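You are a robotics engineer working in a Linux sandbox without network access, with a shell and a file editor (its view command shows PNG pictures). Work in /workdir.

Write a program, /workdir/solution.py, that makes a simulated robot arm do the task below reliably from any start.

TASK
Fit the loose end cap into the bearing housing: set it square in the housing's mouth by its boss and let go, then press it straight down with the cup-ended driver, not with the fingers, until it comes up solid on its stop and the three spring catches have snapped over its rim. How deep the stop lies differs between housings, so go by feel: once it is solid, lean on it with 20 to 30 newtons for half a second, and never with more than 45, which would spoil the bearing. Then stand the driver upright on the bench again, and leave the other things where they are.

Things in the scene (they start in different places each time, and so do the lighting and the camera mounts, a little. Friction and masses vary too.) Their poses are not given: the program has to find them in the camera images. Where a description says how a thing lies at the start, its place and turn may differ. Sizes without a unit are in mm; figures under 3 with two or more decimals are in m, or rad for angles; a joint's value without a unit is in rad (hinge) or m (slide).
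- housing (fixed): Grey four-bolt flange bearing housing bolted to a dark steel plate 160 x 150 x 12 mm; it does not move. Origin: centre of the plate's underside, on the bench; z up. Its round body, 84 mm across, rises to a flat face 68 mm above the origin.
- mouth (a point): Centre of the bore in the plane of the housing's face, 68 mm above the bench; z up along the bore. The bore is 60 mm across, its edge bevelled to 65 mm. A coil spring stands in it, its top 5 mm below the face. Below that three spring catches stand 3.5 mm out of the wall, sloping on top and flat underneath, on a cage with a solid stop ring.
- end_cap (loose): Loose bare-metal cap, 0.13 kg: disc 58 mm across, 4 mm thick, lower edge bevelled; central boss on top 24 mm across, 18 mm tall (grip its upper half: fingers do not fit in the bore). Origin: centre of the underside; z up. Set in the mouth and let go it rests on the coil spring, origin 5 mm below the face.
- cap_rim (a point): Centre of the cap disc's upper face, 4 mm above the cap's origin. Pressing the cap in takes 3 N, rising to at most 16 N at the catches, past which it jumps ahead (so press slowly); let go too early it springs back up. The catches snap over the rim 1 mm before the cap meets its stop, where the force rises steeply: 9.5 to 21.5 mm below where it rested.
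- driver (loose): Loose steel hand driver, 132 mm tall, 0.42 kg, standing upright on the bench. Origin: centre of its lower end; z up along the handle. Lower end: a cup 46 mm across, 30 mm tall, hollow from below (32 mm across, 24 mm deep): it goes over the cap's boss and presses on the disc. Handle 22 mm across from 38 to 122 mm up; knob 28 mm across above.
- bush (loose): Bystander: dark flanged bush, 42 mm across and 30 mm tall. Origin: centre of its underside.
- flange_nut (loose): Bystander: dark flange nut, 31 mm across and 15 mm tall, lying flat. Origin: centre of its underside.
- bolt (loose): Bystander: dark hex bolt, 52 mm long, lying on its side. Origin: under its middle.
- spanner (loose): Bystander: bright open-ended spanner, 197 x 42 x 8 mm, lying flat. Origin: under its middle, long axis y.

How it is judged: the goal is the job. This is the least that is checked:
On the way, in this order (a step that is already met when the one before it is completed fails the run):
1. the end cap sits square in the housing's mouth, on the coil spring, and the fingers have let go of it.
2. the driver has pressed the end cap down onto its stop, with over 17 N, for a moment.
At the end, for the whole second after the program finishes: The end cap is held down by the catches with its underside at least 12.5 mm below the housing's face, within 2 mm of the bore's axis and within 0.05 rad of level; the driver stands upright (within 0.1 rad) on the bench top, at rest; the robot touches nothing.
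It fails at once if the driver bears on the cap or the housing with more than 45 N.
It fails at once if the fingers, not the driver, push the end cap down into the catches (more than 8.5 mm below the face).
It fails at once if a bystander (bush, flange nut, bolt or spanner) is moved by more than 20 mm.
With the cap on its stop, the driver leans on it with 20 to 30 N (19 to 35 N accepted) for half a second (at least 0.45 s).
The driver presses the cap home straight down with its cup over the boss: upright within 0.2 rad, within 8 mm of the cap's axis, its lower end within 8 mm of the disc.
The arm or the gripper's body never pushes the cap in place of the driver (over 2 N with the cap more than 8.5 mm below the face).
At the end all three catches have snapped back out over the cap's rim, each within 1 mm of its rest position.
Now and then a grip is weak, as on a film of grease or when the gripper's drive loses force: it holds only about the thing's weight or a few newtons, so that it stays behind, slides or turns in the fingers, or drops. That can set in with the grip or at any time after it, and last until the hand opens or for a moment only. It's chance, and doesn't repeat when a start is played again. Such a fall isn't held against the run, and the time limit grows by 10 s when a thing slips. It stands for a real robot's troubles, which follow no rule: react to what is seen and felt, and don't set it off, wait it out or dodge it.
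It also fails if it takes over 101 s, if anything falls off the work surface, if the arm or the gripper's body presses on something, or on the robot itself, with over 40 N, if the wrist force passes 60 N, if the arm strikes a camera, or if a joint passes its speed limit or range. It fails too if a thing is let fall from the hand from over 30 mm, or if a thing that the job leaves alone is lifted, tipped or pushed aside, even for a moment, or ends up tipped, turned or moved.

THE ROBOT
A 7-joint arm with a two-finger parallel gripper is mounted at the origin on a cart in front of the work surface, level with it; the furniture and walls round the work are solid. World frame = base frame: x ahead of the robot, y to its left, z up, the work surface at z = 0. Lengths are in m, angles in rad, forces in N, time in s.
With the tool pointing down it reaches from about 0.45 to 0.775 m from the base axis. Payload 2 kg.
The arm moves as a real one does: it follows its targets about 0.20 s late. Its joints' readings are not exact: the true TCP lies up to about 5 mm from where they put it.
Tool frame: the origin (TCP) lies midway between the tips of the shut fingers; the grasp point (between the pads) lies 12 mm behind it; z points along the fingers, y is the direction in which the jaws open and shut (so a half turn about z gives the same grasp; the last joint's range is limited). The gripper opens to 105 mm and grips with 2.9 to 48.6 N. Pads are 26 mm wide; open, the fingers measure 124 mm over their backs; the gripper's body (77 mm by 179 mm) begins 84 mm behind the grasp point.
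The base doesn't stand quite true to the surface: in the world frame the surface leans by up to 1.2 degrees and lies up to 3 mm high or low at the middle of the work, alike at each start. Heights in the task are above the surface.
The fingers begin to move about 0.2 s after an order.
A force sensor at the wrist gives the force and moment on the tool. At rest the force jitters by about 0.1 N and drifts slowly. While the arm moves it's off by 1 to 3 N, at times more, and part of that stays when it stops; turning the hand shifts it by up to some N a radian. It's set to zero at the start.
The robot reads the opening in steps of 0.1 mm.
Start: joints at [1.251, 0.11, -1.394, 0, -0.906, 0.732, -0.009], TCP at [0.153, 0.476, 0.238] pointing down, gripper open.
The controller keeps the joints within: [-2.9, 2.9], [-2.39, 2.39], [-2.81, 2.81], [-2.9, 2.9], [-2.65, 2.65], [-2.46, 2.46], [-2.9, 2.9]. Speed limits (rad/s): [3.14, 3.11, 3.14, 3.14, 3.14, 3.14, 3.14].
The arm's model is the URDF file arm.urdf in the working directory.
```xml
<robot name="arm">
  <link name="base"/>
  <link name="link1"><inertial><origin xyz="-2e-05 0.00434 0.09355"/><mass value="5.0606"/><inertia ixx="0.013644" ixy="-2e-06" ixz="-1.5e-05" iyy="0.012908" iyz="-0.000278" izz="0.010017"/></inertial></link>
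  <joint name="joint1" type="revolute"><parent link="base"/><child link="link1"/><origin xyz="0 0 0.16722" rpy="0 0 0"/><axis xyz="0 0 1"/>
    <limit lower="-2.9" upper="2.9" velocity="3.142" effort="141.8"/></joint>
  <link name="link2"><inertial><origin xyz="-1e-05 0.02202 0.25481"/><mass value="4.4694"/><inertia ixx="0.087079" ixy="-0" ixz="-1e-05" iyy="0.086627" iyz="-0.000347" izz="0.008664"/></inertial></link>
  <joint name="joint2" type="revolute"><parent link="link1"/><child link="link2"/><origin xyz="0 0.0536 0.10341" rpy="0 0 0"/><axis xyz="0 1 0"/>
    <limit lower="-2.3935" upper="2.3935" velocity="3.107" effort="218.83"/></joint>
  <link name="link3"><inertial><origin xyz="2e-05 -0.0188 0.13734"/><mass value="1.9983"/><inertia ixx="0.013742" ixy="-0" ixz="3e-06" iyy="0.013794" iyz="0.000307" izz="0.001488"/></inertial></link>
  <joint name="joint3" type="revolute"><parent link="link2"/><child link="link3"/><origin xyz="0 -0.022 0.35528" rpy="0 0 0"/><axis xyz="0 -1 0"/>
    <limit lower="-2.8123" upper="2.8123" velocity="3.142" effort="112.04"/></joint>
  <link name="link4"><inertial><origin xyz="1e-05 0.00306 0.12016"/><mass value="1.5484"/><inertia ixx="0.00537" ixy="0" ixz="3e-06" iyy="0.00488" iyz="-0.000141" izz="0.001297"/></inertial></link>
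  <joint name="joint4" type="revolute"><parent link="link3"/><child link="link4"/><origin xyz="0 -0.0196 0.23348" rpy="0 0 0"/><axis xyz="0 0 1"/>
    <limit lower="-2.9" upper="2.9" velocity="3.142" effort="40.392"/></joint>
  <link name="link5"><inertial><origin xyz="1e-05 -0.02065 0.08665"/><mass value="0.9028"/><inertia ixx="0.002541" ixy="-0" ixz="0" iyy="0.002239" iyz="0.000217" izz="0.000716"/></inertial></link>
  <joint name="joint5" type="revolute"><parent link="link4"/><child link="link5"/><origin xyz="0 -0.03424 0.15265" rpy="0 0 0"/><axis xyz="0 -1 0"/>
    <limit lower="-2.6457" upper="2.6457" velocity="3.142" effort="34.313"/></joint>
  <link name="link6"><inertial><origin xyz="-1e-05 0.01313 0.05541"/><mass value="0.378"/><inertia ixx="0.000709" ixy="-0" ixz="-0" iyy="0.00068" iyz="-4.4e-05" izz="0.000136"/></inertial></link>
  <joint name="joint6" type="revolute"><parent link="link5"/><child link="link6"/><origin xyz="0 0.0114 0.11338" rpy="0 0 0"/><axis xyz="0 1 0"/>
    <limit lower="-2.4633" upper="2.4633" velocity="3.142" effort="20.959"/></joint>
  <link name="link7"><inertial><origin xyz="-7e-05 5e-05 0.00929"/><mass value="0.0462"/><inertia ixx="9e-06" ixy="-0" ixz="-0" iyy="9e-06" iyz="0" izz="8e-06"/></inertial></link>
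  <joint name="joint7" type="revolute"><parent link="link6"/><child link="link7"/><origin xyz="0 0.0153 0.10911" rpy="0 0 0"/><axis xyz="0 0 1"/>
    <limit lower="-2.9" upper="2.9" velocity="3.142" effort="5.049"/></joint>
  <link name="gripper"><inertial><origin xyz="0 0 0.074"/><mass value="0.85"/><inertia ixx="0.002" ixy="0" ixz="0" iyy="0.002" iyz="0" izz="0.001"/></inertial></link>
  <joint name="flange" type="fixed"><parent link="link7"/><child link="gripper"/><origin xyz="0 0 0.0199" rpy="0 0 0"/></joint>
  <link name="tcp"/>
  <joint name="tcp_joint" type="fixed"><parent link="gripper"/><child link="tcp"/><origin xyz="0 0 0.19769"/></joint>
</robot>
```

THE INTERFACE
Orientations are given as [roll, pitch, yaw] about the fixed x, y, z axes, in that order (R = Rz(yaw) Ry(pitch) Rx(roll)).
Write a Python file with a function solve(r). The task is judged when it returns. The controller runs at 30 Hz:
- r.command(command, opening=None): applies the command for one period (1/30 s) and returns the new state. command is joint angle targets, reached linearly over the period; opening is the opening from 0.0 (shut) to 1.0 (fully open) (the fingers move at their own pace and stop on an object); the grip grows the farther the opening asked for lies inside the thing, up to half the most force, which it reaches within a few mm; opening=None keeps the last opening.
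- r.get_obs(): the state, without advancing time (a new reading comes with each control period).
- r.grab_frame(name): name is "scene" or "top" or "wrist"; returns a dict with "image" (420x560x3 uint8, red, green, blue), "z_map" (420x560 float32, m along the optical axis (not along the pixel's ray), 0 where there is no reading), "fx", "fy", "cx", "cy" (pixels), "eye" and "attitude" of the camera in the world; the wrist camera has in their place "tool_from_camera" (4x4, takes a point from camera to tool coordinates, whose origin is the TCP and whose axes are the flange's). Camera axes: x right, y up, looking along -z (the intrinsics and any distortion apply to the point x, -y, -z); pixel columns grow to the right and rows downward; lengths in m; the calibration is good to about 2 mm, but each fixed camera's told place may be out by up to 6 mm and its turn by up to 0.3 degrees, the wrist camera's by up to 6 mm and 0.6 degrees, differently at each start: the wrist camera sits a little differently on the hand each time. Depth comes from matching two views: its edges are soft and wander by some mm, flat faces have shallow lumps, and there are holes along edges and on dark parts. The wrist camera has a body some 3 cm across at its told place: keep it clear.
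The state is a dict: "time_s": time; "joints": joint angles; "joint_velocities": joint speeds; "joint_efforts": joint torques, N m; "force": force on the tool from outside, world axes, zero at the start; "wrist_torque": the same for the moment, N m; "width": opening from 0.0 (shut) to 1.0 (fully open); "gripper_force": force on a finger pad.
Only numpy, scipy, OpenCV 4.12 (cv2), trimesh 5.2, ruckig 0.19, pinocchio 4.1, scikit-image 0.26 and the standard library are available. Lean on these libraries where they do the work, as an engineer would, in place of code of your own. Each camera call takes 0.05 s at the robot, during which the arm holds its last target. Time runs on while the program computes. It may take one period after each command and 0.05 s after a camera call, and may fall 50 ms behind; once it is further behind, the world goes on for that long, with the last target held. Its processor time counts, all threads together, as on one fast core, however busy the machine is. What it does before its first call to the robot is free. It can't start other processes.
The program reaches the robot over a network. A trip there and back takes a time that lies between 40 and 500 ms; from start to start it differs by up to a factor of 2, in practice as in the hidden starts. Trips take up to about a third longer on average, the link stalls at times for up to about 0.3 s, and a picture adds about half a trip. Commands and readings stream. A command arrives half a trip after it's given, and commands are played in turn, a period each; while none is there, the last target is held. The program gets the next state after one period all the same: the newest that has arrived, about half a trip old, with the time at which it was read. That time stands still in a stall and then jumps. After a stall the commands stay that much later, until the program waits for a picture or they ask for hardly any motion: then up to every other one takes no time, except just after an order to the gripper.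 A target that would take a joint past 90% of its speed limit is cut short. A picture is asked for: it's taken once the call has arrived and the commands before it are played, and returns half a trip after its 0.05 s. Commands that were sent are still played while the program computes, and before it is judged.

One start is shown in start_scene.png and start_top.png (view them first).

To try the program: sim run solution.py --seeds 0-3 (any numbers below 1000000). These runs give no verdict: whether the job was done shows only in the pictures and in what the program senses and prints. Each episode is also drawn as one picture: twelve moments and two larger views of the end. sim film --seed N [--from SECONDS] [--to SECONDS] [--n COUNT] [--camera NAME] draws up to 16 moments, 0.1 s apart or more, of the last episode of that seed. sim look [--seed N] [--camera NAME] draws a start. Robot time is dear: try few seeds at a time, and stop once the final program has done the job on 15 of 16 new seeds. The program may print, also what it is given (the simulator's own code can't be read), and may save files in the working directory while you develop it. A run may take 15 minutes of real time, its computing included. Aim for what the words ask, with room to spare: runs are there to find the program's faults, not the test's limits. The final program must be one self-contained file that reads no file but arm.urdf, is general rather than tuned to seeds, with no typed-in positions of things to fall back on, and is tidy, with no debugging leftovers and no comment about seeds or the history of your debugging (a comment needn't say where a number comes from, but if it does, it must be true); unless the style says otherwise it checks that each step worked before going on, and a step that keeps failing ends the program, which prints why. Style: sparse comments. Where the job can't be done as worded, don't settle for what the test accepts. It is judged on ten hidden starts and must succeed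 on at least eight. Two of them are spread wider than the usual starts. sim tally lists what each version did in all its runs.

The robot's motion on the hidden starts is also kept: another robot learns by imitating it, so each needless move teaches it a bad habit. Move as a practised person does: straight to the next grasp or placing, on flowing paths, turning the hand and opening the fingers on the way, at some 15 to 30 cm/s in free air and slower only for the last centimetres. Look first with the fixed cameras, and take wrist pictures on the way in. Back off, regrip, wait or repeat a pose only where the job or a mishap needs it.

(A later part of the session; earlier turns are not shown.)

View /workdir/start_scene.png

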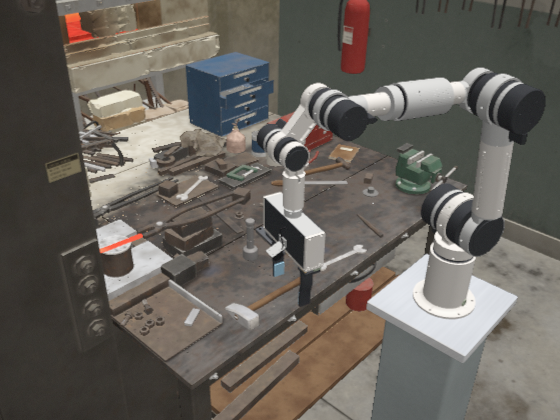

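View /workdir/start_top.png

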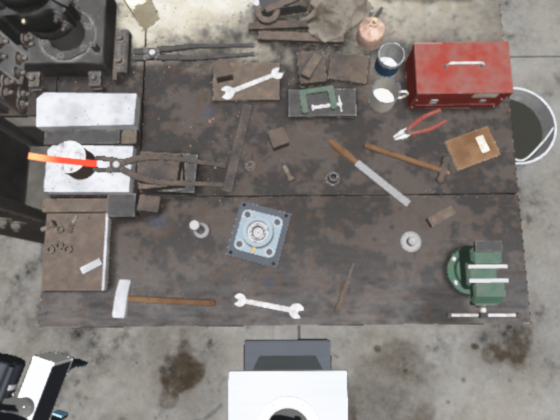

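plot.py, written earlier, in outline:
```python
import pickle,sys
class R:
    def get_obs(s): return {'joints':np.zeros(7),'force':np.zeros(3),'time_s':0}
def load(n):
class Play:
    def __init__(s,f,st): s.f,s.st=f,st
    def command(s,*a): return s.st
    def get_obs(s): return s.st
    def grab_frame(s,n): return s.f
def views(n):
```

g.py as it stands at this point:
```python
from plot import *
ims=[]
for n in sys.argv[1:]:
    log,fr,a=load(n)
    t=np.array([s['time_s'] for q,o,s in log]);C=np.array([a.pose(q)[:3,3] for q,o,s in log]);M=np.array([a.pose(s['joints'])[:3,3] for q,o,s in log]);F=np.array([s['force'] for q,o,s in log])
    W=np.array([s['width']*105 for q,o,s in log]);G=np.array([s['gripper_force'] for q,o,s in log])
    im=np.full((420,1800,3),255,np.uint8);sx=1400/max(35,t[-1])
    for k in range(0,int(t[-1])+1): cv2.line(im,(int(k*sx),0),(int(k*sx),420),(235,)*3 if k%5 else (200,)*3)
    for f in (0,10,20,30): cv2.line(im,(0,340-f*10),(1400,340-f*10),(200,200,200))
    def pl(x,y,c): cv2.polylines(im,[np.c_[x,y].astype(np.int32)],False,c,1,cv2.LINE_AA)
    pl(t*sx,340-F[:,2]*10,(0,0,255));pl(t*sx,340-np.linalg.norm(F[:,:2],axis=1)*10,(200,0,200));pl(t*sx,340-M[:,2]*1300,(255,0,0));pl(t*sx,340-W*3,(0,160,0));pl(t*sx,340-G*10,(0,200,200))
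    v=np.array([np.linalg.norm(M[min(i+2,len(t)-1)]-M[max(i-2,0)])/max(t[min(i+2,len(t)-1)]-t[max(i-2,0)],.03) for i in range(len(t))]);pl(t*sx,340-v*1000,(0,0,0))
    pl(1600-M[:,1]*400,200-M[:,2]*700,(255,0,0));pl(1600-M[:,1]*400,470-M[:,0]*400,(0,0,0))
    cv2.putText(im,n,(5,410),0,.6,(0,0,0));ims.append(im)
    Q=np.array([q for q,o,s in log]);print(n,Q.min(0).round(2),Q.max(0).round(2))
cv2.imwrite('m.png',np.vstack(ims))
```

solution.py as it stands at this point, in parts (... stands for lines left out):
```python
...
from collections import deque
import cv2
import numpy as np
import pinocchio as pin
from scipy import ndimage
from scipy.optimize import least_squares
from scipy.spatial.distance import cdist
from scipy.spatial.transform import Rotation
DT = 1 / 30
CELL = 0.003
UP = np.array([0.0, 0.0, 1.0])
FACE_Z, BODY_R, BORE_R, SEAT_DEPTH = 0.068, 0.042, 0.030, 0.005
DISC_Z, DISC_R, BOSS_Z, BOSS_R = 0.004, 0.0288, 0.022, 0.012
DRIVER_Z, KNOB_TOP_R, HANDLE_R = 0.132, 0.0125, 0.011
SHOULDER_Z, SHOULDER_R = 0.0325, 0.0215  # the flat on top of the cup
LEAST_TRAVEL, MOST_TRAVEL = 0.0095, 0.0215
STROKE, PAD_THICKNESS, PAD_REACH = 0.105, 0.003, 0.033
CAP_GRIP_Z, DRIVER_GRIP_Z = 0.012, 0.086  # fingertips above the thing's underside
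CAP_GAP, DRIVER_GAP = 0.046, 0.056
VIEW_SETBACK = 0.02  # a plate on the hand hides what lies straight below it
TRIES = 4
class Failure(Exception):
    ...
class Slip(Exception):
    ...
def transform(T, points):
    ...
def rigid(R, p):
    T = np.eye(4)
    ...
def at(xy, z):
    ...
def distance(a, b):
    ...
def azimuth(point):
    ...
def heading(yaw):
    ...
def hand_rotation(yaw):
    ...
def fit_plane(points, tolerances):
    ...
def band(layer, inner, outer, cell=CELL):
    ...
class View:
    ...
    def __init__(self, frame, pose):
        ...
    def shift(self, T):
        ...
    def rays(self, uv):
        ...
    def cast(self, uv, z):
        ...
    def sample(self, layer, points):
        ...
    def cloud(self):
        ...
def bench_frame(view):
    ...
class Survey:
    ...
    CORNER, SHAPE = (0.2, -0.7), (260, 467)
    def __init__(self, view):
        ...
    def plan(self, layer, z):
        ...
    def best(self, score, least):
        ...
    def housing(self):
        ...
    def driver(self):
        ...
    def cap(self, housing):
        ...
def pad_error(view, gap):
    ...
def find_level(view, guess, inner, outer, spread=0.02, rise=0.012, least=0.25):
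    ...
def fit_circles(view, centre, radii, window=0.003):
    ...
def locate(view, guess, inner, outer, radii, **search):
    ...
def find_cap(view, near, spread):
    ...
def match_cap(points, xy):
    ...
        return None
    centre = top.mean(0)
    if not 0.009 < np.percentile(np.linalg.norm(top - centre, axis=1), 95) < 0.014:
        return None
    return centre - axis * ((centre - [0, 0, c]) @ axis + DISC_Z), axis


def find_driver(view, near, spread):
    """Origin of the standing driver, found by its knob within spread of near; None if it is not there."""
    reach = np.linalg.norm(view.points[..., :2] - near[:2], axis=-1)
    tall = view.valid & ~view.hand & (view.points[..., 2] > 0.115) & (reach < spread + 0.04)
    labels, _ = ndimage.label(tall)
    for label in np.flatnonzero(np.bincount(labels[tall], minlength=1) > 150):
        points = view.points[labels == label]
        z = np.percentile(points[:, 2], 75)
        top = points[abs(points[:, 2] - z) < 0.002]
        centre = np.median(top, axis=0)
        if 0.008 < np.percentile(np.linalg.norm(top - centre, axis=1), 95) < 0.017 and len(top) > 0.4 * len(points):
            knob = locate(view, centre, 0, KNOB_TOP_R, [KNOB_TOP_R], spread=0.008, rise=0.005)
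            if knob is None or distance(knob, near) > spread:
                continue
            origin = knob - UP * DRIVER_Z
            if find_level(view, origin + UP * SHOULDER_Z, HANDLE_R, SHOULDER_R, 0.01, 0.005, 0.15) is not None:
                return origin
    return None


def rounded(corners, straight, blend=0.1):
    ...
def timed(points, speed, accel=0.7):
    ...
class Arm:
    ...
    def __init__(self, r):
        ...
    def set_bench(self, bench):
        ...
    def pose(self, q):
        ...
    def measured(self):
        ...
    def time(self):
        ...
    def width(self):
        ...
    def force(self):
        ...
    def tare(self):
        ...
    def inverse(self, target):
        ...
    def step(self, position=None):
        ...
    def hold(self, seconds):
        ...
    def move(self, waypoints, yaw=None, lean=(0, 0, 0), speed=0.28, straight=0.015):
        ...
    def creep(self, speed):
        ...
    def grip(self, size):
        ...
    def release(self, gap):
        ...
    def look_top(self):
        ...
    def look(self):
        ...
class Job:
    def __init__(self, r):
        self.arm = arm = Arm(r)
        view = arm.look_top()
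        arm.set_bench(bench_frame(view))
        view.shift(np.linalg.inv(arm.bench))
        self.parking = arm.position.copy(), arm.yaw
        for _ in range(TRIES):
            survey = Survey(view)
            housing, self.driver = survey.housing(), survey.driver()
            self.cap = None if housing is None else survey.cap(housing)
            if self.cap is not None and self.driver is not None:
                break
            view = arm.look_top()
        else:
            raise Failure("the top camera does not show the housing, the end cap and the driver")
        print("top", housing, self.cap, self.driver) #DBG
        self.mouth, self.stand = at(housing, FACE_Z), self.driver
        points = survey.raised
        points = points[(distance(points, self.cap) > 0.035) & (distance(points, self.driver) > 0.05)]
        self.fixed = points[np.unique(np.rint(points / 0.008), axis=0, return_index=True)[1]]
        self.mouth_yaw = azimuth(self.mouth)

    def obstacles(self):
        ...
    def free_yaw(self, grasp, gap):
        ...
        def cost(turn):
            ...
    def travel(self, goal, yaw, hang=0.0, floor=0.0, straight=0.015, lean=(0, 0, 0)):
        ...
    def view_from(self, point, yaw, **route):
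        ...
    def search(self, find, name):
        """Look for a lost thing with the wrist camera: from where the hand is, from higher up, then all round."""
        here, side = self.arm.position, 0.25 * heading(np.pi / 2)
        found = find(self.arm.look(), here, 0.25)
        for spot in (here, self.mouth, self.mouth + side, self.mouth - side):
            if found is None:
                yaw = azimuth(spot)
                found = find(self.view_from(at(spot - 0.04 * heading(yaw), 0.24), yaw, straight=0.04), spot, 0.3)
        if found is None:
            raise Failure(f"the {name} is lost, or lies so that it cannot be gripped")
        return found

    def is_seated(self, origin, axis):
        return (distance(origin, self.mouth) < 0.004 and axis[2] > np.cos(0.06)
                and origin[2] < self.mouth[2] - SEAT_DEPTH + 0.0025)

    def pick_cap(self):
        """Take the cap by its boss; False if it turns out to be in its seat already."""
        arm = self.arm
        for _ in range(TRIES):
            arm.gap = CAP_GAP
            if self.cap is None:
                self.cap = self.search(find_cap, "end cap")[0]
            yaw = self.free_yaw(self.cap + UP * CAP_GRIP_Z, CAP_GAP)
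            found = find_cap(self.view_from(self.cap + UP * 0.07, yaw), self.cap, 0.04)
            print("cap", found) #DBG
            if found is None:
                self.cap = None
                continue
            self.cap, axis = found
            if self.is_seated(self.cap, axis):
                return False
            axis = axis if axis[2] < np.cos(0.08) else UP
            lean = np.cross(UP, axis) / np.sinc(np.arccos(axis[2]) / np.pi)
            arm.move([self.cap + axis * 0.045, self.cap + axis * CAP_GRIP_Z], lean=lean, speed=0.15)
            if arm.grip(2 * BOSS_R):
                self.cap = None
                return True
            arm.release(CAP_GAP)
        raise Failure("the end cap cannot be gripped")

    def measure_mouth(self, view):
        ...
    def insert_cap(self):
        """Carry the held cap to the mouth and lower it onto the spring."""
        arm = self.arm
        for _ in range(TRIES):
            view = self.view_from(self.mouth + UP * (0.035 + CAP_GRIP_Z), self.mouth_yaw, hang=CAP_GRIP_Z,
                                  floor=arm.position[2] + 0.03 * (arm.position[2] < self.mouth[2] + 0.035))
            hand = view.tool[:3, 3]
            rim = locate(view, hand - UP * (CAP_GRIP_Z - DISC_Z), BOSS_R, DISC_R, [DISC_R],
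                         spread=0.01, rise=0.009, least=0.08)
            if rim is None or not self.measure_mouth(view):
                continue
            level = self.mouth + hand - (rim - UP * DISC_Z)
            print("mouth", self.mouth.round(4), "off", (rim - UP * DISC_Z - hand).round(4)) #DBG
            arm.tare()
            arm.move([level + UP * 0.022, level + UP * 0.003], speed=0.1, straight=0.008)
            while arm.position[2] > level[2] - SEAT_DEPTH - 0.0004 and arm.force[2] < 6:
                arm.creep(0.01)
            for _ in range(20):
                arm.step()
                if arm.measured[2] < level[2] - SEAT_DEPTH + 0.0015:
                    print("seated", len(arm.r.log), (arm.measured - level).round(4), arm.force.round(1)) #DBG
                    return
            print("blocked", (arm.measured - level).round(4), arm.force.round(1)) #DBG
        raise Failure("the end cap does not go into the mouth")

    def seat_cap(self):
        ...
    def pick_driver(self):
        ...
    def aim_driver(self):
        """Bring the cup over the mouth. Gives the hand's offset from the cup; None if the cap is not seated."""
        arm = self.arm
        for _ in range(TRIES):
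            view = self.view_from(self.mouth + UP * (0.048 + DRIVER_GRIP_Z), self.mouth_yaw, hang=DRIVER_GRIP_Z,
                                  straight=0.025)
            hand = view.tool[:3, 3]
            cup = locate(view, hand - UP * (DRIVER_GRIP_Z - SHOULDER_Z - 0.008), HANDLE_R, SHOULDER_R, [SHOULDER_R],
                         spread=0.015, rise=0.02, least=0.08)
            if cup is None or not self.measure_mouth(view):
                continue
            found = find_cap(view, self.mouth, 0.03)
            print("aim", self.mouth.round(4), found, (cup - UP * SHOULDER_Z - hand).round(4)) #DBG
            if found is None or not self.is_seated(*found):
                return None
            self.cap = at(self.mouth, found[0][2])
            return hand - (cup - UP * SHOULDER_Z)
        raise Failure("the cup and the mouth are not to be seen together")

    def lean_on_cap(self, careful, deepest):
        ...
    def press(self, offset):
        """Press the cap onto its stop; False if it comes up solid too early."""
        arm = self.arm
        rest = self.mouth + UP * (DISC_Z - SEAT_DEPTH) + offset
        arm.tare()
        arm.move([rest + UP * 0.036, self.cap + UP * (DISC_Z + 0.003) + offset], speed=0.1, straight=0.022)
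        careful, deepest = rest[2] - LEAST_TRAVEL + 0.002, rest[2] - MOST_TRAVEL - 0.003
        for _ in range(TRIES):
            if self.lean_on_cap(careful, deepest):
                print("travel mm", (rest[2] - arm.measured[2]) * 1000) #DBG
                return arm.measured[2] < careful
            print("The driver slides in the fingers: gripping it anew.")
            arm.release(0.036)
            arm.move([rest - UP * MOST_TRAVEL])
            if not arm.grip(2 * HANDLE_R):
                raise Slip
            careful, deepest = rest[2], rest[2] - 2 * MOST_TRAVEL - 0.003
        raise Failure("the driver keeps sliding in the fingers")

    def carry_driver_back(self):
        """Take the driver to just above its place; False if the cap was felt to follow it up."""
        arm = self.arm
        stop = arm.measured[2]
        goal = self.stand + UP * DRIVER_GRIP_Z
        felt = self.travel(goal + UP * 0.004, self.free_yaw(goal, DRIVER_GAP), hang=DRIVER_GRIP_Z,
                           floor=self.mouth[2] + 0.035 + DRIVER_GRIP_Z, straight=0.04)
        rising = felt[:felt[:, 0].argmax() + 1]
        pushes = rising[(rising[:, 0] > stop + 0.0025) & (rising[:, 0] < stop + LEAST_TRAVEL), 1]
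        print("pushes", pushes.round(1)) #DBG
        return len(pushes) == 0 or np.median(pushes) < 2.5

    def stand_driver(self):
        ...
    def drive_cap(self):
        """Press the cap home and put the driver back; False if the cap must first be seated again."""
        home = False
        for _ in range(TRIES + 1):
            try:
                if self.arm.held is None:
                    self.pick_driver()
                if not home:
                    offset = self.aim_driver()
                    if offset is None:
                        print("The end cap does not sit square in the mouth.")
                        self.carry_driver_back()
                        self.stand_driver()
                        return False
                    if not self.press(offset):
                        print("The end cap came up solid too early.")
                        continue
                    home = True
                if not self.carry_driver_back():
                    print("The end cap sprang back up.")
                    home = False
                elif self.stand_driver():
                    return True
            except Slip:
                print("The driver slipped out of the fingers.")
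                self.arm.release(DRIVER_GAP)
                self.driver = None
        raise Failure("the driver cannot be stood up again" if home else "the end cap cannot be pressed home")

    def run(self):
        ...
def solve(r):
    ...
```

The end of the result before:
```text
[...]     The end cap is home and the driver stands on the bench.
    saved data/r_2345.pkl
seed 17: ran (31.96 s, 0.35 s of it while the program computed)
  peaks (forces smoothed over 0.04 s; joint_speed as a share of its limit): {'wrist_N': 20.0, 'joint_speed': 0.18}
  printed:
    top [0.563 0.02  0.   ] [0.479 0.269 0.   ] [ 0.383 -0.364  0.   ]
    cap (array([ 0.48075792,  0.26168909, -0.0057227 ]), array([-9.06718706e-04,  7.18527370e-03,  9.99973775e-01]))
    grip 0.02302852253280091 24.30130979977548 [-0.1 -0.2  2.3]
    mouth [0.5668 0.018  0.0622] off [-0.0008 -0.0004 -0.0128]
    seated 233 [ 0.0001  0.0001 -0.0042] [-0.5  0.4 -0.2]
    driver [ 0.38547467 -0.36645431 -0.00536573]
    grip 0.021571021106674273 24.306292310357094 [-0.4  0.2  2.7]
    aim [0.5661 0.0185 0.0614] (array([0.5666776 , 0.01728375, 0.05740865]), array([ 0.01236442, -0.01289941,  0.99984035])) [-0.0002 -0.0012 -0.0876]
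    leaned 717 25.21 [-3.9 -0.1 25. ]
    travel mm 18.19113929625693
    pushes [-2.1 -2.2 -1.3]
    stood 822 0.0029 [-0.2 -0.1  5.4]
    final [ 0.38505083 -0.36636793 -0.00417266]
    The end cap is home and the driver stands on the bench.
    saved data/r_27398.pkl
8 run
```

```bash
cd /workdir; cat > t8.py <<'E'
from plot import *
T=[]
V=views('18724');print(len(V))
T=[tile(V[6],np.array([.5973,.0545,.067]),[.0288]),tile(V[2],V[2].tool[:3,3]*[1,1,0],[.0288],.001)]
V2=views('31269');T.append(tile(V2[4],np.array([.5954,.0318,.0585]),[.0288]))
for v,m in ((V[6],np.array([.5973,.0545,.068])),(V2[4],np.array([.5954,.0318,.0593]))):
    p=v.cloud();p=p[(p[:,2]<.11)];print(match_cap(p,m[:2]))
    g=np.moveaxis(np.mgrid[250:-250:-1,250:-250:-1],0,-1)*.0002+m[:2];h=v.sample(v.points[...,2],np.dstack([g,np.full((500,500),m[2])]))-m[2]
    T.append(cv2.applyColorMap(np.clip((h+.008)/.03*255,0,255).astype(np.uint8),cv2.COLORMAP_TURBO))
T.append(T[-1]*0)
cv2.imwrite('m.png',np.vstack([np.hstack(T[:3]),np.hstack(T[3:])]))
E
python t8.py; python plot.py 18724 160:215:2; python g.py 18724 27398 >/dev/null; cp m.png m2.png; python t8.py >/dev/null
```

View /workdir/m.png

View /workdir/m2.png

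```text
mount [0.00353047 0.00299707 0.00144667]
20
mount [ 0.00040443 -0.00345389 -0.00391183]
(array([0.60003262, 0.05558431, 0.06364455]), array([ 0.00626604, -0.00230642,  0.99997771]))
(array([0.59800918, 0.03171305, 0.05497233]), array([0.01229521, 0.00749539, 0.99989632]))
 160   6.00 cmd  374.1 -281.1  14.12 meas  374.6 -281.6  14.85 F   0.5  -0.1   1.6 M -0.02 -0.02 o 0.00 w  23.2 g 24.3
 162   6.07 cmd  374.1 -281.1  14.57 meas  374.6 -281.6  14.85 F   0.4  -0.0   1.6 M -0.02 -0.02 o 0.00 w  23.2 g 24.3
 164   6.13 cmd  374.1 -281.1  16.39 meas  374.5 -281.6  14.75 F   0.4  -0.1   0.7 M  0.02 -0.01 o 0.00 w  23.6 g  5.7
 166   6.19 cmd  374.1 -281.1  19.99 meas  374.3 -281.5  14.53 F   0.4  -0.3   0.3 M  0.02 -0.06 o 0.00 w  23.8 g  4.4
 168   6.26 cmd  374.1 -281.1  25.50 meas  374.1 -281.3  14.21 F   0.6   0.0   0.4 M  0.04 -0.05 o 0.00 w  23.8 g  4.3
 170   6.33 cmd  374.2 -281.0  32.80 meas  374.0 -281.2  13.99 F   0.4   0.2   0.2 M  0.04 -0.03 o 0.00 w  23.8 g  4.3
 172   6.40 cmd  374.6 -280.4  42.29 meas  374.0 -281.2  13.98 F   0.2   0.2   0.3 M  0.01  0.02 o 0.00 w  23.8 g  4.3
 174   6.47 cmd  375.7 -278.6  54.35 meas  374.0 -281.2  13.98 F   0.0   0.1   0.5 M  0.01  0.02 o 0.00 w  23.8 g  4.3
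 176   6.53 cmd  378.2 -274.5  68.63 meas  373.9 -281.2  14.13 F   0.5  -0.1  -1.0 M -0.02 -0.02 o 0.00 w  23.8 g  4.3
 178   6.60 cmd  382.5 -267.3  82.99 meas  372.2 -279.7  16.04 F  -0.2   0.1  -0.9 M -0.00  0.01 o 0.00 w  23.6 g  4.2
 180   6.67 cmd  388.8 -257.0  95.14 meas  371.0 -278.5  21.50 F   0.2  -0.7  -1.5 M  0.02  0.08 o 0.00 w  23.5 g  4.2
 182   6.73 cmd  396.8 -244.0 104.31 meas  372.0 -278.9  29.87 F   0.4  -0.1  -0.7 M  0.01  0.02 o 0.00 w  10.8 g  0.0
 184   6.80 cmd  396.8 -244.0 104.31 meas  372.7 -279.0  39.93 F   0.8  -0.1  -0.3 M -0.00  0.03 o 0.44 w   2.6 g  0.0
 186   6.86 cmd  396.8 -244.0 104.31 meas  373.4 -278.0  50.13 F  -0.1  -0.5   0.9 M -0.03  0.06 o 0.44 w   0.7 g  0.0
 188   6.93 cmd  396.8 -244.0 104.31 meas  376.5 -273.8  64.73 F  -0.3  -1.4   0.9 M -0.03  0.07 o 0.44 w   0.4 g  0.0
 190   6.94 cmd  396.8 -244.0 104.31 meas  377.0 -273.1  66.40 F  -0.2  -0.9   1.0 M -0.03  0.07 o 0.44 w   0.4 g  0.0
 192   7.07 cmd  396.8 -244.0 104.31 meas  388.1 -258.4  89.47 F   1.3   0.2   0.3 M  0.06  0.00 o 0.44 w   0.4 g  0.0
 194   7.13 cmd  396.8 -244.0 104.31 meas  393.2 -251.5  97.04 F   0.9   0.6   0.2 M  0.06 -0.02 o 0.44 w   0.4 g  0.0
 196   7.20 cmd  396.8 -244.0 104.31 meas  395.6 -247.3 100.60 F   0.5   0.0  -0.2 M  0.05  0.00 o 0.44 w   4.2 g  0.0
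 198   7.26 cmd  396.8 -244.0 104.31 meas  396.1 -245.2 101.75 F   0.6  -0.5  -0.0 M  0.03  0.02 o 0.44 w  12.5 g  0.0
 200   7.32 cmd  396.8 -244.0 104.31 meas  396.2 -244.1 102.19 F   0.3  -0.0   0.2 M  0.03  0.03 o 0.44 w  22.0 g  0.0
 202   7.41 cmd  396.8 -244.0 104.31 meas  396.4 -243.5 102.69 F   0.0   0.1   0.2 M  0.01  0.03 o 0.44 w  37.7 g  0.0
 204   7.47 cmd  396.8 -244.0 104.31 meas  396.6 -243.4 103.03 F   0.1   0.3  -0.0 M  0.01  0.04 o 0.44 w  43.6 g  0.0
 206   7.87 cmd  396.7 -244.0 104.25 meas  396.8 -243.9 104.19 F   0.2  -0.1  -0.1 M  0.01  0.03 o 0.44 w  46.1 g  0.0
 208   7.92 cmd  396.1 -244.4 103.64 meas  396.8 -243.9 104.22 F   0.0  -0.2  -0.0 M  0.02  0.04 o 0.44 w  46.1 g  0.0
 210   7.99 cmd  394.2 -245.4 101.92 meas  396.8 -243.9 104.25 F   0.2  -0.1   0.0 M  0.02  0.03 o 0.44 w  46.1 g  0.0
 212   8.04 cmd  390.9 -247.1  98.97 meas  396.8 -243.9 104.27 F   0.1  -0.0  -0.0 M  0.01  0.02 o 0.44 w  46.1 g  0.0
 214   8.13 cmd  386.5 -249.4  94.94 meas  396.8 -243.9 104.29 F  -0.1   0.3   0.0 M  0.02  0.03 o 0.44 w  46.1 g  0.0
```

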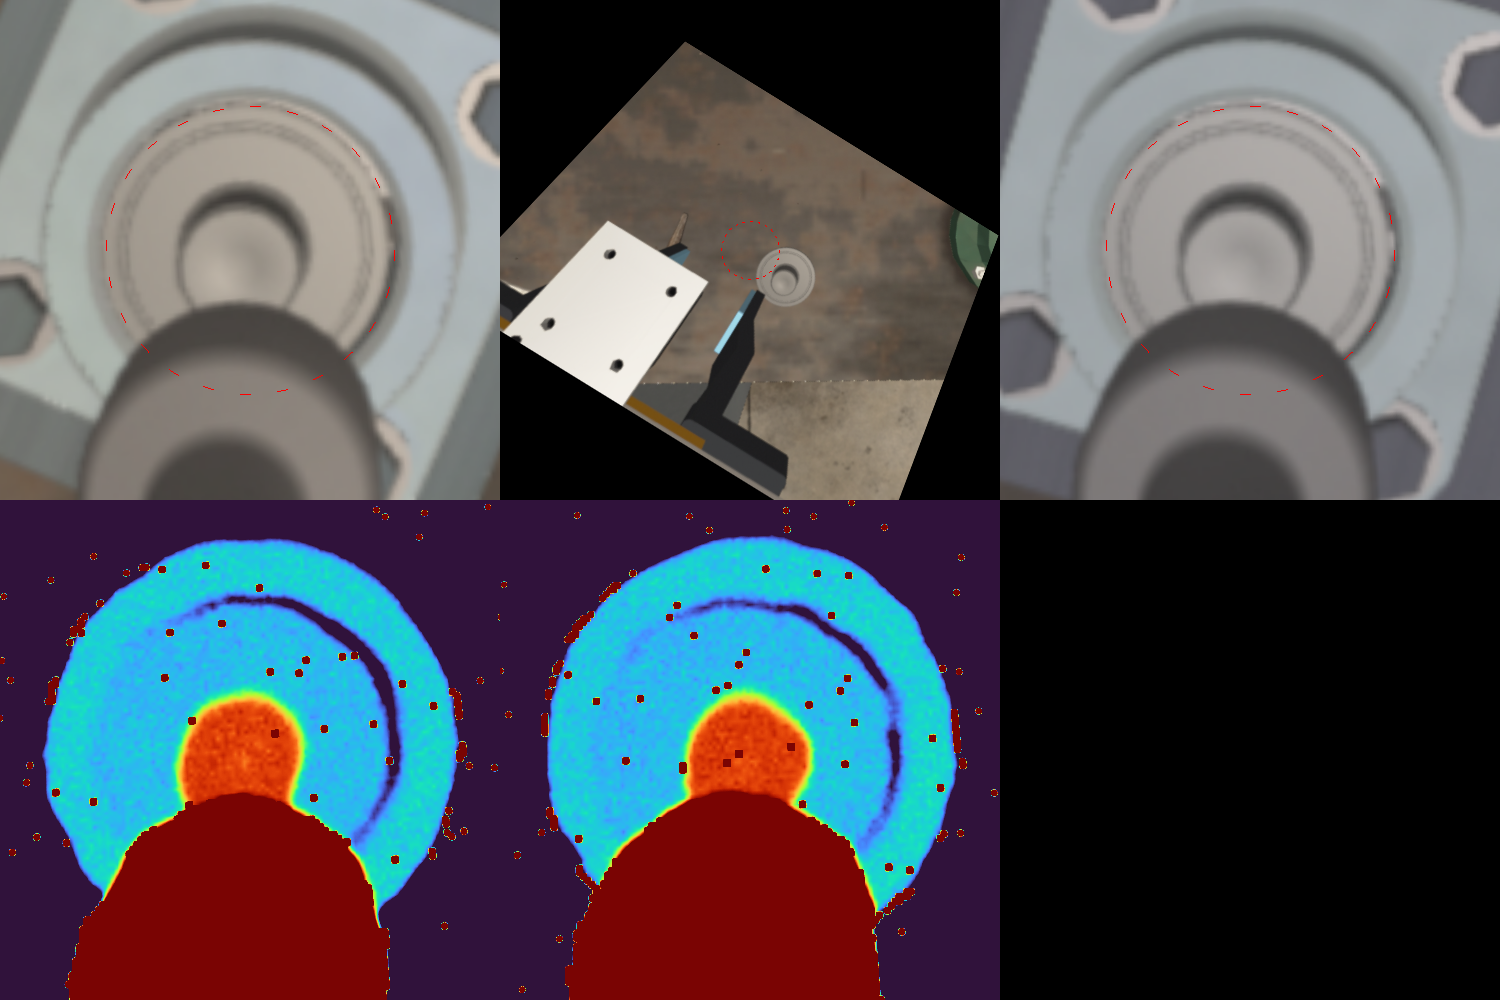

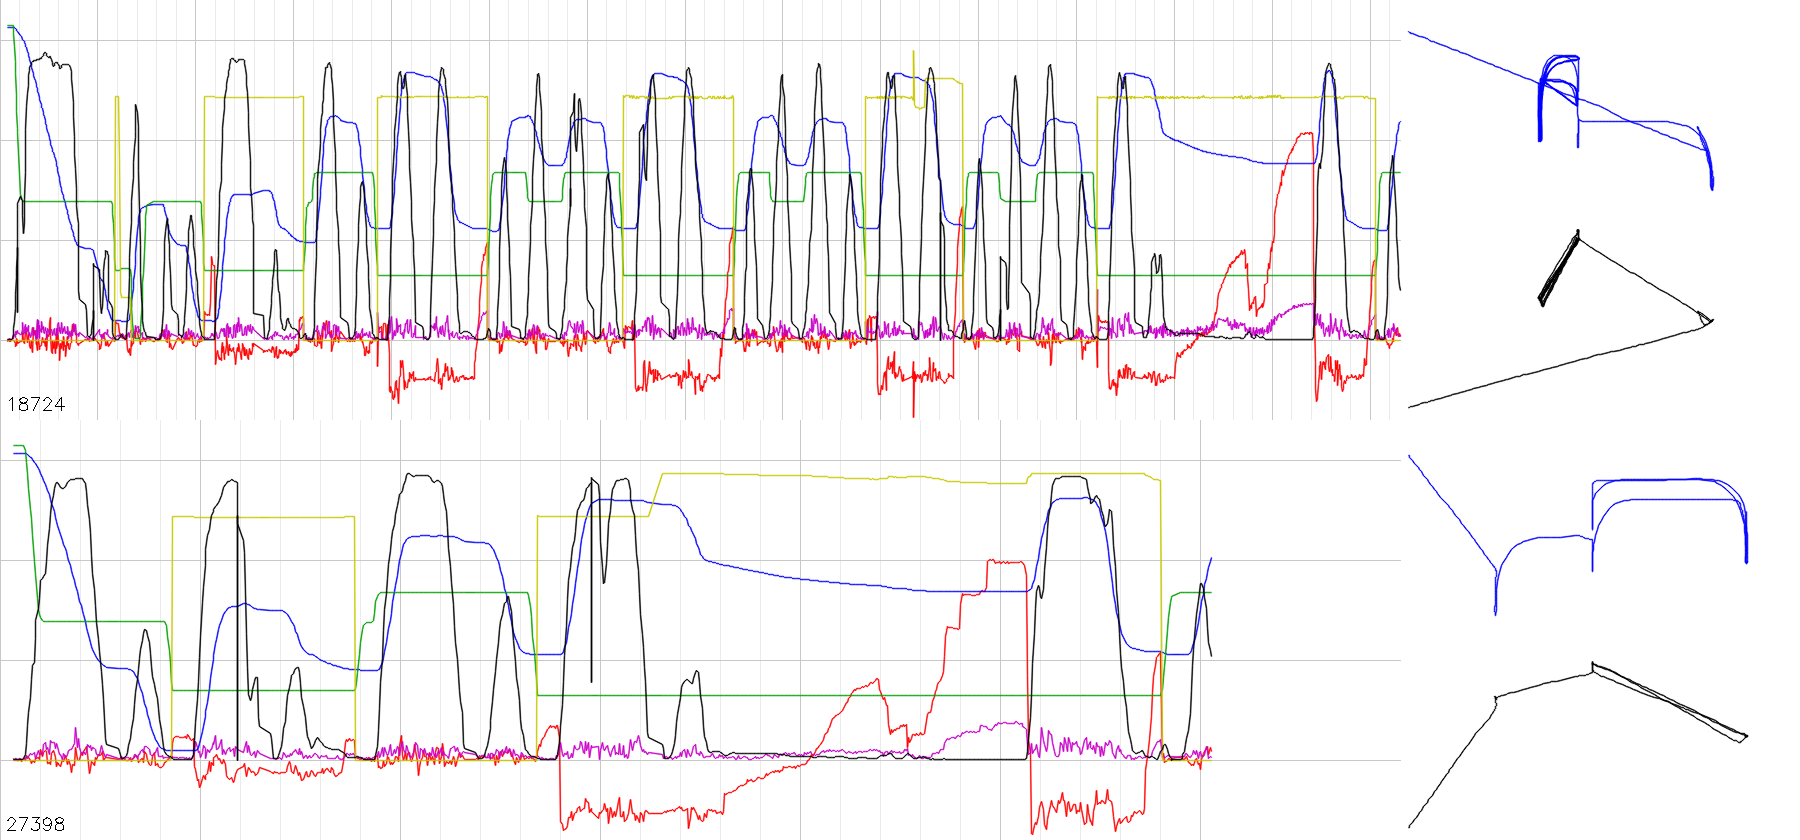

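```bash
cd /workdir; python - <<'E'
s=open('solution.py').read()
def rep(a,b,n=1):
    global s
    assert s.count(a)>=1,a
    s=s.replace(a,b)
a=s.index('    def is_seated');b=s.index('    def pick_cap')
s=s[:a]+s[b:]
rep('''def find_driver(''','''def seated_cap(view, mouth):
    """Origin of the cap if it lies square in the bore, else None."""
    points = view.cloud()
    points = points[(distance(points, mouth) < 0.025) & (points[:, 2] < mouth[2] + 0.025)] - mouth
    r = np.hypot(points[:, 0], points[:, 1])
    disc, boss = points[r > 0.016], points[r < 0.009]
    if len(disc) < 80 or len(boss) < 15:
        return None
    a, b, z = fit_plane(disc, (0.008, 0.004, 0.002, 0.0015))
    flat = np.mean(abs(disc @ [a, b, -1] + z) < 0.0015) > 0.6
    bossed = abs(np.median(boss[:, 2]) - z - (BOSS_Z - DISC_Z)) < 0.003
    square = np.hypot(a, b) < 0.06 and z - DISC_Z < 0.0025 - SEAT_DEPTH
    print("   seat", np.round([a, b, z], 4), np.mean(abs(disc @ [a, b, -1] + z) < 0.0015), np.median(boss[:, 2]) - z) #DBG
    return mouth + UP * (z - DISC_Z) if flat and bossed and square else None


def find_driver(''')
rep('''            found = find_cap(self.view_from(self.cap + UP * 0.07, yaw), self.cap, 0.04)
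''','''            view = self.view_from(self.cap + UP * 0.07, yaw)
            if distance(self.cap, self.mouth) < 0.02 and self.measure_mouth(view):
                if seated_cap(view, self.mouth) is not None:
                    return False
            found = find_cap(view, self.cap, 0.04)
''')
rep('''            if self.is_seated(self.cap, axis):
                return False
''','')
rep('''            found = find_cap(view, self.mouth, 0.03)
            print("aim", self.mouth.round(4), found,''','''            arm.tare()
            self.cap = seated_cap(view, self.mouth)
            print("aim", self.mouth.round(4), self.cap,''')
rep('''            if found is None or not self.is_seated(*found):
                return None
            self.cap = at(self.mouth, found[0][2])
            return hand - (cup - UP * SHOULDER_Z)''','''            return None if self.cap is None else hand - (cup - UP * SHOULDER_Z)''')
rep('''                        print("The end cap does not sit square in the mouth.")
''','''                        print("The end cap does not sit square in the mouth.")
                        self.cap = self.mouth
''')
rep('''+ offset
        arm.tare()
''','''+ offset
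''')
rep("return arm.measured[2] < careful","return arm.measured[2] < rest[2] - LEAST_TRAVEL / 2")
rep("            careful, deepest = rest[2], rest[2] - 2 * MOST_TRAVEL - 0.003","            deepest = rest[2] - 2 * MOST_TRAVEL - 0.003")
rep('''        print("pushes", pushes.round(1)) #DBG
''','''        print("pushes", pushes.round(1), np.median(felt[-15:, 1])) #DBG
        arm.zero[2] += np.median(felt[-15:, 1])
''')
rep('''                yaw = azimuth(spot)
                found = find(self.view_from(at(spot - 0.04 * heading(yaw), 0.24), yaw, straight=0.04), spot, 0.3)
''','''                yaw, reach = azimuth(spot), np.clip(np.hypot(*spot[:2]) - 0.04, 0.42, 0.7)
                found = find(self.view_from(at(reach * heading(yaw), 0.24), yaw, straight=0.04), spot, 0.3)
''')
rep("        self.parking = arm.position.copy(), arm.yaw\n","")
open('solution.py','w').write(s)
E
cat > t9.py <<'E'
from plot import *
import io,contextlib
for n,i,m in (('18724',6,[.5973,.0545,.068]),('18724',10,[.5973,.0545,.068]),('31269',4,[.5954,.0318,.0593]),('31269',2,[.5954,.0318,.0593]),('27398',4,[.5661,.0185,.0614]),('31986',4,[.5508,-.0265,.0734]),('15802',5,[.5028,.0768,.063])):
    with contextlib.redirect_stdout(io.StringIO()): V=views(n)
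    print(n,i,seated_cap(V[i],np.array(m)))
class F:
    def __init__(s): s.q=np.array([1.251,.11,-1.394,0,-.906,.732,-.009]);s.Q=[];s.t=0
    def get_obs(s): return dict(joints=s.q,force=np.zeros(3),time_s=s.t,width=1)
    def command(s,q,o): s.q=q.copy();s.Q.append(s.q);s.t+=DT;return s.get_obs()
np.set_printoptions(precision=2,suppress=True,linewidth=200)
for r_,az,lean,turn in ((.45,-.9,[0,0,0],0),(.6,-.8,[0,0,0],1.6),(.775,0,[0,0,0],0),(.775,-.5,[0,0,0],-1.6),(.4,0,[0,0,0],0),(.55,0,[.6,0,0],0),(.55,0,[0,.6,0],0),(.55,0,[0,-.6,0],0)):
    f=F();a=Arm(f);a.set_bench(np.eye(4));p=r_*heading(az);err=0
    for z,l in ((.07,[0,0,0]),(.012,lean),(.21,[0,0,0]),(.08,[0,0,0])):
        a.move([at(p,z)],az+turn,l);err=max(err,np.linalg.norm(a.measured-a.position))
    Q=np.array(f.Q);print(r_,az,lean,'err',round(err,5),'vmax',(abs(np.diff(Q,axis=0)).max(0)*30),Q.min(0),Q.max(0))
E
python t9.py
cat > inj.py <<'E'

_CASES={}
_cmd=_Rec.command
def _inj(s,q,opening=None):
    job=_J[0] if _J else None
    case=_CASES.get(int(abs(s.frames[0][1]["eye"][0])*1e6)%100000) if s.frames else None
    if job is not None and case:
        a=job.arm; kind,val=case; st=s.__dict__.setdefault('st',0)
        if kind=='cap' and st==0 and a.held==2*BOSS_R and distance(a.position,job.mouth)<val: s.st=1;s.n=0;print('INJECT',a.time)
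        if kind=='cap' and s.st==1:
            s.n+=1
            if s.n<6: opening=.026/STROKE
            else: s.st=2
        if kind=='drv' and st==0 and a.held==2*HANDLE_R and (distance(a.position,job.mouth)<.004 and a.position[2]<job.mouth[2]+.085-val if val is not None else True): s.st=1;print('INJECT',a.time)
        if kind=='drv' and s.st==1:
            if opening>0: s.st=2
            else: opening=.0218/STROKE
    return _cmd(s,q,opening)
_Rec.command=_inj
_J=[]
_run=Job.run
def _r(self): _J.append(self); _run(self)
Job.run=_r
E
(cat solution.py rec.py inj.py; echo "_CASES.update({7608:('cap',.15),11280:('cap',.0205),6436:('drv',.003),10465:('drv',None),2345:('cap',.07)})") > dev.py; sim run dev.py --seeds 11,12,14,15,16 | grep -v -e circ -e '  travel [0-9]' -e mount
```

```text
   seat [-0.0082  0.0022 -0.0003] 0.9259259259259259 0.017967473122066098
18724 6 [0.5973     0.0545     0.06368156]
   seat [-0.006   0.0002 -0.0005] 0.9260700389105059 0.017925861964190864
18724 10 [0.5973     0.0545     0.06348673]
   seat [-0.012  -0.0069 -0.0003] 0.9395348837209302 0.018004290598043805
31269 4 [0.5954     0.0318     0.05499855]
   seat [-0.0321 -0.0697 -0.0175] 0.11234567901234568 -0.00840545056555718
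31269 2 None
   seat [-0.0081 -0.0117 -0.0004] 0.939622641509434 0.017986533482205795
27398 4 [0.5661     0.0185     0.05698941]
   seat [-0.0451  0.0103 -0.0202] 0.10538286580742987 -0.0077864861706577505
31986 4 None
   seat [-0.0043 -0.0053 -0.007 ] 0.8567567567567568 0.017590373784609176
15802 5 [0.5028     0.0768     0.05202874]
0.45 -0.9 [0, 0, 0] err 0.0 vmax [1.23 0.71 0.68 0.   0.35 0.39 0.37] [-0.91 -0.7  -2.22 -0.   -1.04  0.47 -0.01] [ 1.25  0.16 -1.39  0.   -0.61  0.73  0.39]
0.6 -0.8 [0, 0, 0] err 0.0 vmax [0.98 0.65 0.66 0.   0.25 0.39 0.79] [-0.81 -0.5  -2.08 -0.   -0.99  0.55 -1.61] [ 1.25  0.53 -1.14  0.   -0.64  0.78 -0.01]
0.775 0 [0, 0, 0] err 0.0 vmax [0.58 0.69 0.92 0.   0.3  0.75 0.19] [-0.01  0.04 -1.56 -0.   -0.93  0.64 -0.06] [ 1.25  1.08 -0.13  0.   -0.68  1.16  0.08]
0.775 -0.5 [0, 0, 0] err 0.0 vmax [0.72 0.75 1.04 0.   0.3  0.75 0.75] [-0.51 -0.2  -1.82 -0.   -0.94  0.61 -0.01] [ 1.25  1.08 -0.14 -0.   -0.65  1.16  1.67]
0.4 0 [0, 0, 0] err 0.0 vmax [0.75 0.41 0.58 0.   0.3  0.42 0.4 ] [-0.01 -0.24 -2.03 -0.   -0.93  0.42 -0.01] [ 1.25  0.11 -1.39  0.   -0.65  0.73  0.23]
0.55 0 [0.6, 0, 0] err 0.0 vmax [0.87 0.65 0.44 1.23 0.19 0.37 1.29] [-0.4  -0.07 -1.76 -0.   -0.92  0.54 -0.6 ] [ 1.25  0.59 -1.3   0.56 -0.7   0.73  0.13]
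0.55 0 [0, 0.6, 0] err 0.0 vmax [0.64 1.41 1.52 0.01 0.26 1.16 0.25] [-0.01 -0.07 -1.76 -0.   -0.93  0.51 -0.01] [ 1.25  1.   -0.79  0.   -0.7   1.14  0.13]
0.55 0 [0, -0.6, 0] err 0.0 vmax [0.64 0.81 1.51 0.12 0.74 1.41 0.25] [-0.02 -0.07 -2.22 -0.   -0.92 -0.09 -0.04] [ 1.25  0.34 -1.33  0.03 -0.38  0.78  0.13]
seed 11: ran (35.36 s, 0.42 s of it while the program computed)
  peaks (forces smoothed over 0.04 s; joint_speed as a share of its limit): {'wrist_N': 19.82, 'joint_speed': 0.39}
  printed:
    top [ 0.521 -0.043  0.   ] [0.395 0.188 0.   ] [ 0.389 -0.367  0.   ]
    cap (array([ 0.39860059,  0.18447625, -0.00076454]), array([0.00383059, 0.01512825, 0.99987822]))
    grip 0.023174272675413575 24.301968690706417 [-0.4  0.1  2.7]
    INJECT 5.1583
    The end cap slipped out of the fingers.
    cap (array([0.45827824, 0.04423188, 0.00606935]), array([-0.19742418,  0.14121971,  0.97009313]))
    grip 0.023174272675413575 24.298021118156612 [-0.6  0.2  2.4]
    mouth [ 0.5249 -0.0422  0.0679] off [-0.0014 -0.0007 -0.0177]
    seated 420 [-0.     -0.     -0.0037] [ 0.  -0.   0.1]
    driver [ 0.39465595 -0.36289867 -0.00074655]
    grip 0.021425270964061608 24.30242959409952 [-0.6 -0.5  3.2]
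       seat [-0.011  -0.0076 -0.0004] 0.9378486055776892 0.018002422572244395
    aim [ 0.5241 -0.0426  0.067 ] [ 0.52405343 -0.04255987  0.06268957] [-0.0003 -0.0009 -0.0863]
    leaned 802 28.51 [-3.9  0.6 22.9]
    travel mm 10.805621092374567
    pushes [-1.2 -2.2] 0.12296508049376698
    stood 913 0.0005 [-0.6  0.4  3.9]
    final [ 3.94445261e-01 -3.62795525e-01 -1.57140006e-04]
    The end cap is home and the driver stands on the bench.
    saved data/r_7608.pkl
seed 12: ran (34.39 s, 0.42 s of it while the program computed)
  peaks (forces smoothed over 0.04 s; joint_speed as a share of its limit): {'wrist_N': 20.65, 'joint_speed': 0.29}
  printed:
    top [0.569 0.065 0.   ] [ 0.458 -0.307  0.   ] [0.53  0.299 0.   ]
    cap (array([ 0.45623797, -0.30977151,  0.00442835]), array([ 0.0053623 , -0.00474512,  0.99997436]))
    grip 0.023174272675413575 24.303289325907826 [-0.4  0.3  3. ]
    INJECT 8.05
    The end cap slipped out of the fingers.
       seat [-0.8492  0.2409 -0.0048] 0.13945447560507107 0.007559224297057813
    cap (array([0.54894878, 0.06729779, 0.06974962]), array([ 0.2456373 , -0.06849119,  0.96693912]))
    grip 0.023174272675413575 24.301326942613215 [-0.2  0.5  1.9]
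    mouth [0.5644 0.0628 0.071 ] off [ 0.0013 -0.0002 -0.0113]
    seated 410 [ 0.0001 -0.     -0.0037] [-0.1  0.3  0.1]
    driver [0.52687609 0.29803549 0.00217691]
    grip 0.021571021106674273 24.282653108239174 [-0.3  0.6  3.2]
       seat [-0.0144 -0.0002 -0.0004] 0.9370314842578711 0.018240915164556403
    aim [0.5638 0.063  0.0701] [0.56375397 0.0629522  0.06571359] [-0.0006 -0.0004 -0.0864]
    leaned 774 27.74 [-4.8 -1.4 24.4]
    travel mm 11.55467930946355
    pushes [-0.5 -1.2] 0.3515201973062898
    stood 878 0.0004 [-0.8  0.2  4.3]
    final [0.52577823 0.29856178 0.00293404]
    The end cap is home and the driver stands on the bench.
    saved data/r_11280.pkl
seed 14: ran (40.38 s, 0.36 s of it while the program computed)
  peaks (forces smoothed over 0.04 s; joint_speed as a share of its limit): {'wrist_N': 20.27, 'joint_speed': 0.18}
  printed:
    top [0.503 0.032 0.   ] [0.542 0.197 0.   ] [ 0.521 -0.328  0.   ]
    cap (array([0.53864868, 0.18752326, 0.00247326]), array([ 0.00677025, -0.00434461,  0.99996764]))
    grip 0.02302852253280091 24.30021167965606 [-0.2 -0.2  2.1]
    mouth [0.5014 0.0268 0.0701] off [-0.0008  0.0005 -0.0126]
    seated 226 [ 0.     -0.0001 -0.0038] [0.4 0.1 0.4]
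    driver [ 0.52016423 -0.33074248  0.002153  ]
    grip 0.021571021106674273 24.299555718898773 [-0.1 -0.1  3.3]
       seat [-0.014   0.007  -0.0003] 0.9244094488188976 0.017899542548721586
    aim [0.5006 0.0273 0.0693] [0.50062153 0.02731679 0.0649623 ] [-0.0002  0.0013 -0.0865]
    INJECT 17.7
    The driver slides in the fingers: gripping it anew.
    grip 0.021425270964061608 24.298673272132874 [-0.7 -0.4  1.6]
    leaned 870 30.22 [-5.6  0.7 24.6]
    travel mm 24.67582017206252
    pushes [-1.2 -2.3] 0.6176934373626777
    stood 1076 -0.0147 [-0.2  0.5  4.3]
    final [ 0.52008087 -0.33100084  0.00251951]
    The end cap is home and the driver stands on the bench.
    saved data/r_6436.pkl
seed 15: ran (41.13 s, 0.47 s of it while the program computed)
  peaks (forces smoothed over 0.04 s; joint_speed as a share of its limit): {'wrist_N': 20.65, 'joint_speed': 0.2}
  printed:
    top [0.509 0.032 0.   ] [0.419 0.164 0.   ] [ 0.431 -0.331  0.   ]
    cap (array([ 0.41314278,  0.15956962, -0.00587859]), array([0.01670531, 0.00341652, 0.99985462]))
    grip 0.023174272675413575 24.301833034842275 [-0.5 -0.2  2.6]
    mouth [0.5057 0.0316 0.0619] off [ 0.      0.     -0.0121]
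    seated 228 [ 0.0001 -0.0005 -0.0037] [-0.3 -0.1  0. ]
    driver [ 0.42607832 -0.33355338 -0.00522633]
    grip 0.021425270964061608 24.308710657060146 [-0.3  0.   2.7]
    INJECT 13.4
       seat [-0.0244 -0.0008 -0.0002] 0.9418777943368107 0.017906593247766143
    aim [0.5044 0.0327 0.0616] [0.50444033 0.03270491 0.05739825] [-0.0006 -0.0001 -0.0863]
    The driver slides in the fingers: gripping it anew.
    grip 0.021425270964061608 24.297730028629303 [ 0.  -0.8  0. ]
    leaned 884 31.03 [-4.7 -0.6 25. ]
    travel mm 29.219922200728803
    pushes [-0.8 -2.1] 0.7341794032706668
    stood 1084 -0.0099 [-0.7  0.   5.5]
    final [ 0.42679587 -0.33359494 -0.00391731]
    The end cap is home and the driver stands on the bench.
    saved data/r_10465.pkl
seed 16: ran (18.17 s, 0.76 s of it while the program computed)
  peaks (forces smoothed over 0.04 s; joint_speed as a share of its limit): {'wrist_N': 5.96, 'joint_speed': 0.24}
  printed:
    top [0.539 0.056 0.   ] [ 0.518 -0.148  0.   ] [0.401 0.209 0.   ]
    cap (array([ 0.51726398, -0.14039412,  0.00114505]), array([ 0.01126693, -0.00433597,  0.99992713]))
    grip 0.023174272675413575 24.300501743491623 [-0.6 -0.4  2.3]
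    INJECT 6.6833
    The end cap slipped out of the fingers.
    Stopped: the end cap is lost, or lies so that it cannot be gripped.
    saved data/r_2345.pkl
seed 11 drawn, picture: /workdir/pics/film_22_11.png
seed 12 drawn, picture: /workdir/pics/film_22_12.png
seed 14 drawn, picture: /workdir/pics/film_22_14.png
seed 15 drawn, picture: /workdir/pics/film_22_15.png
seed 16 drawn, picture: /workdir/pics/film_22_16.png
5 run
```

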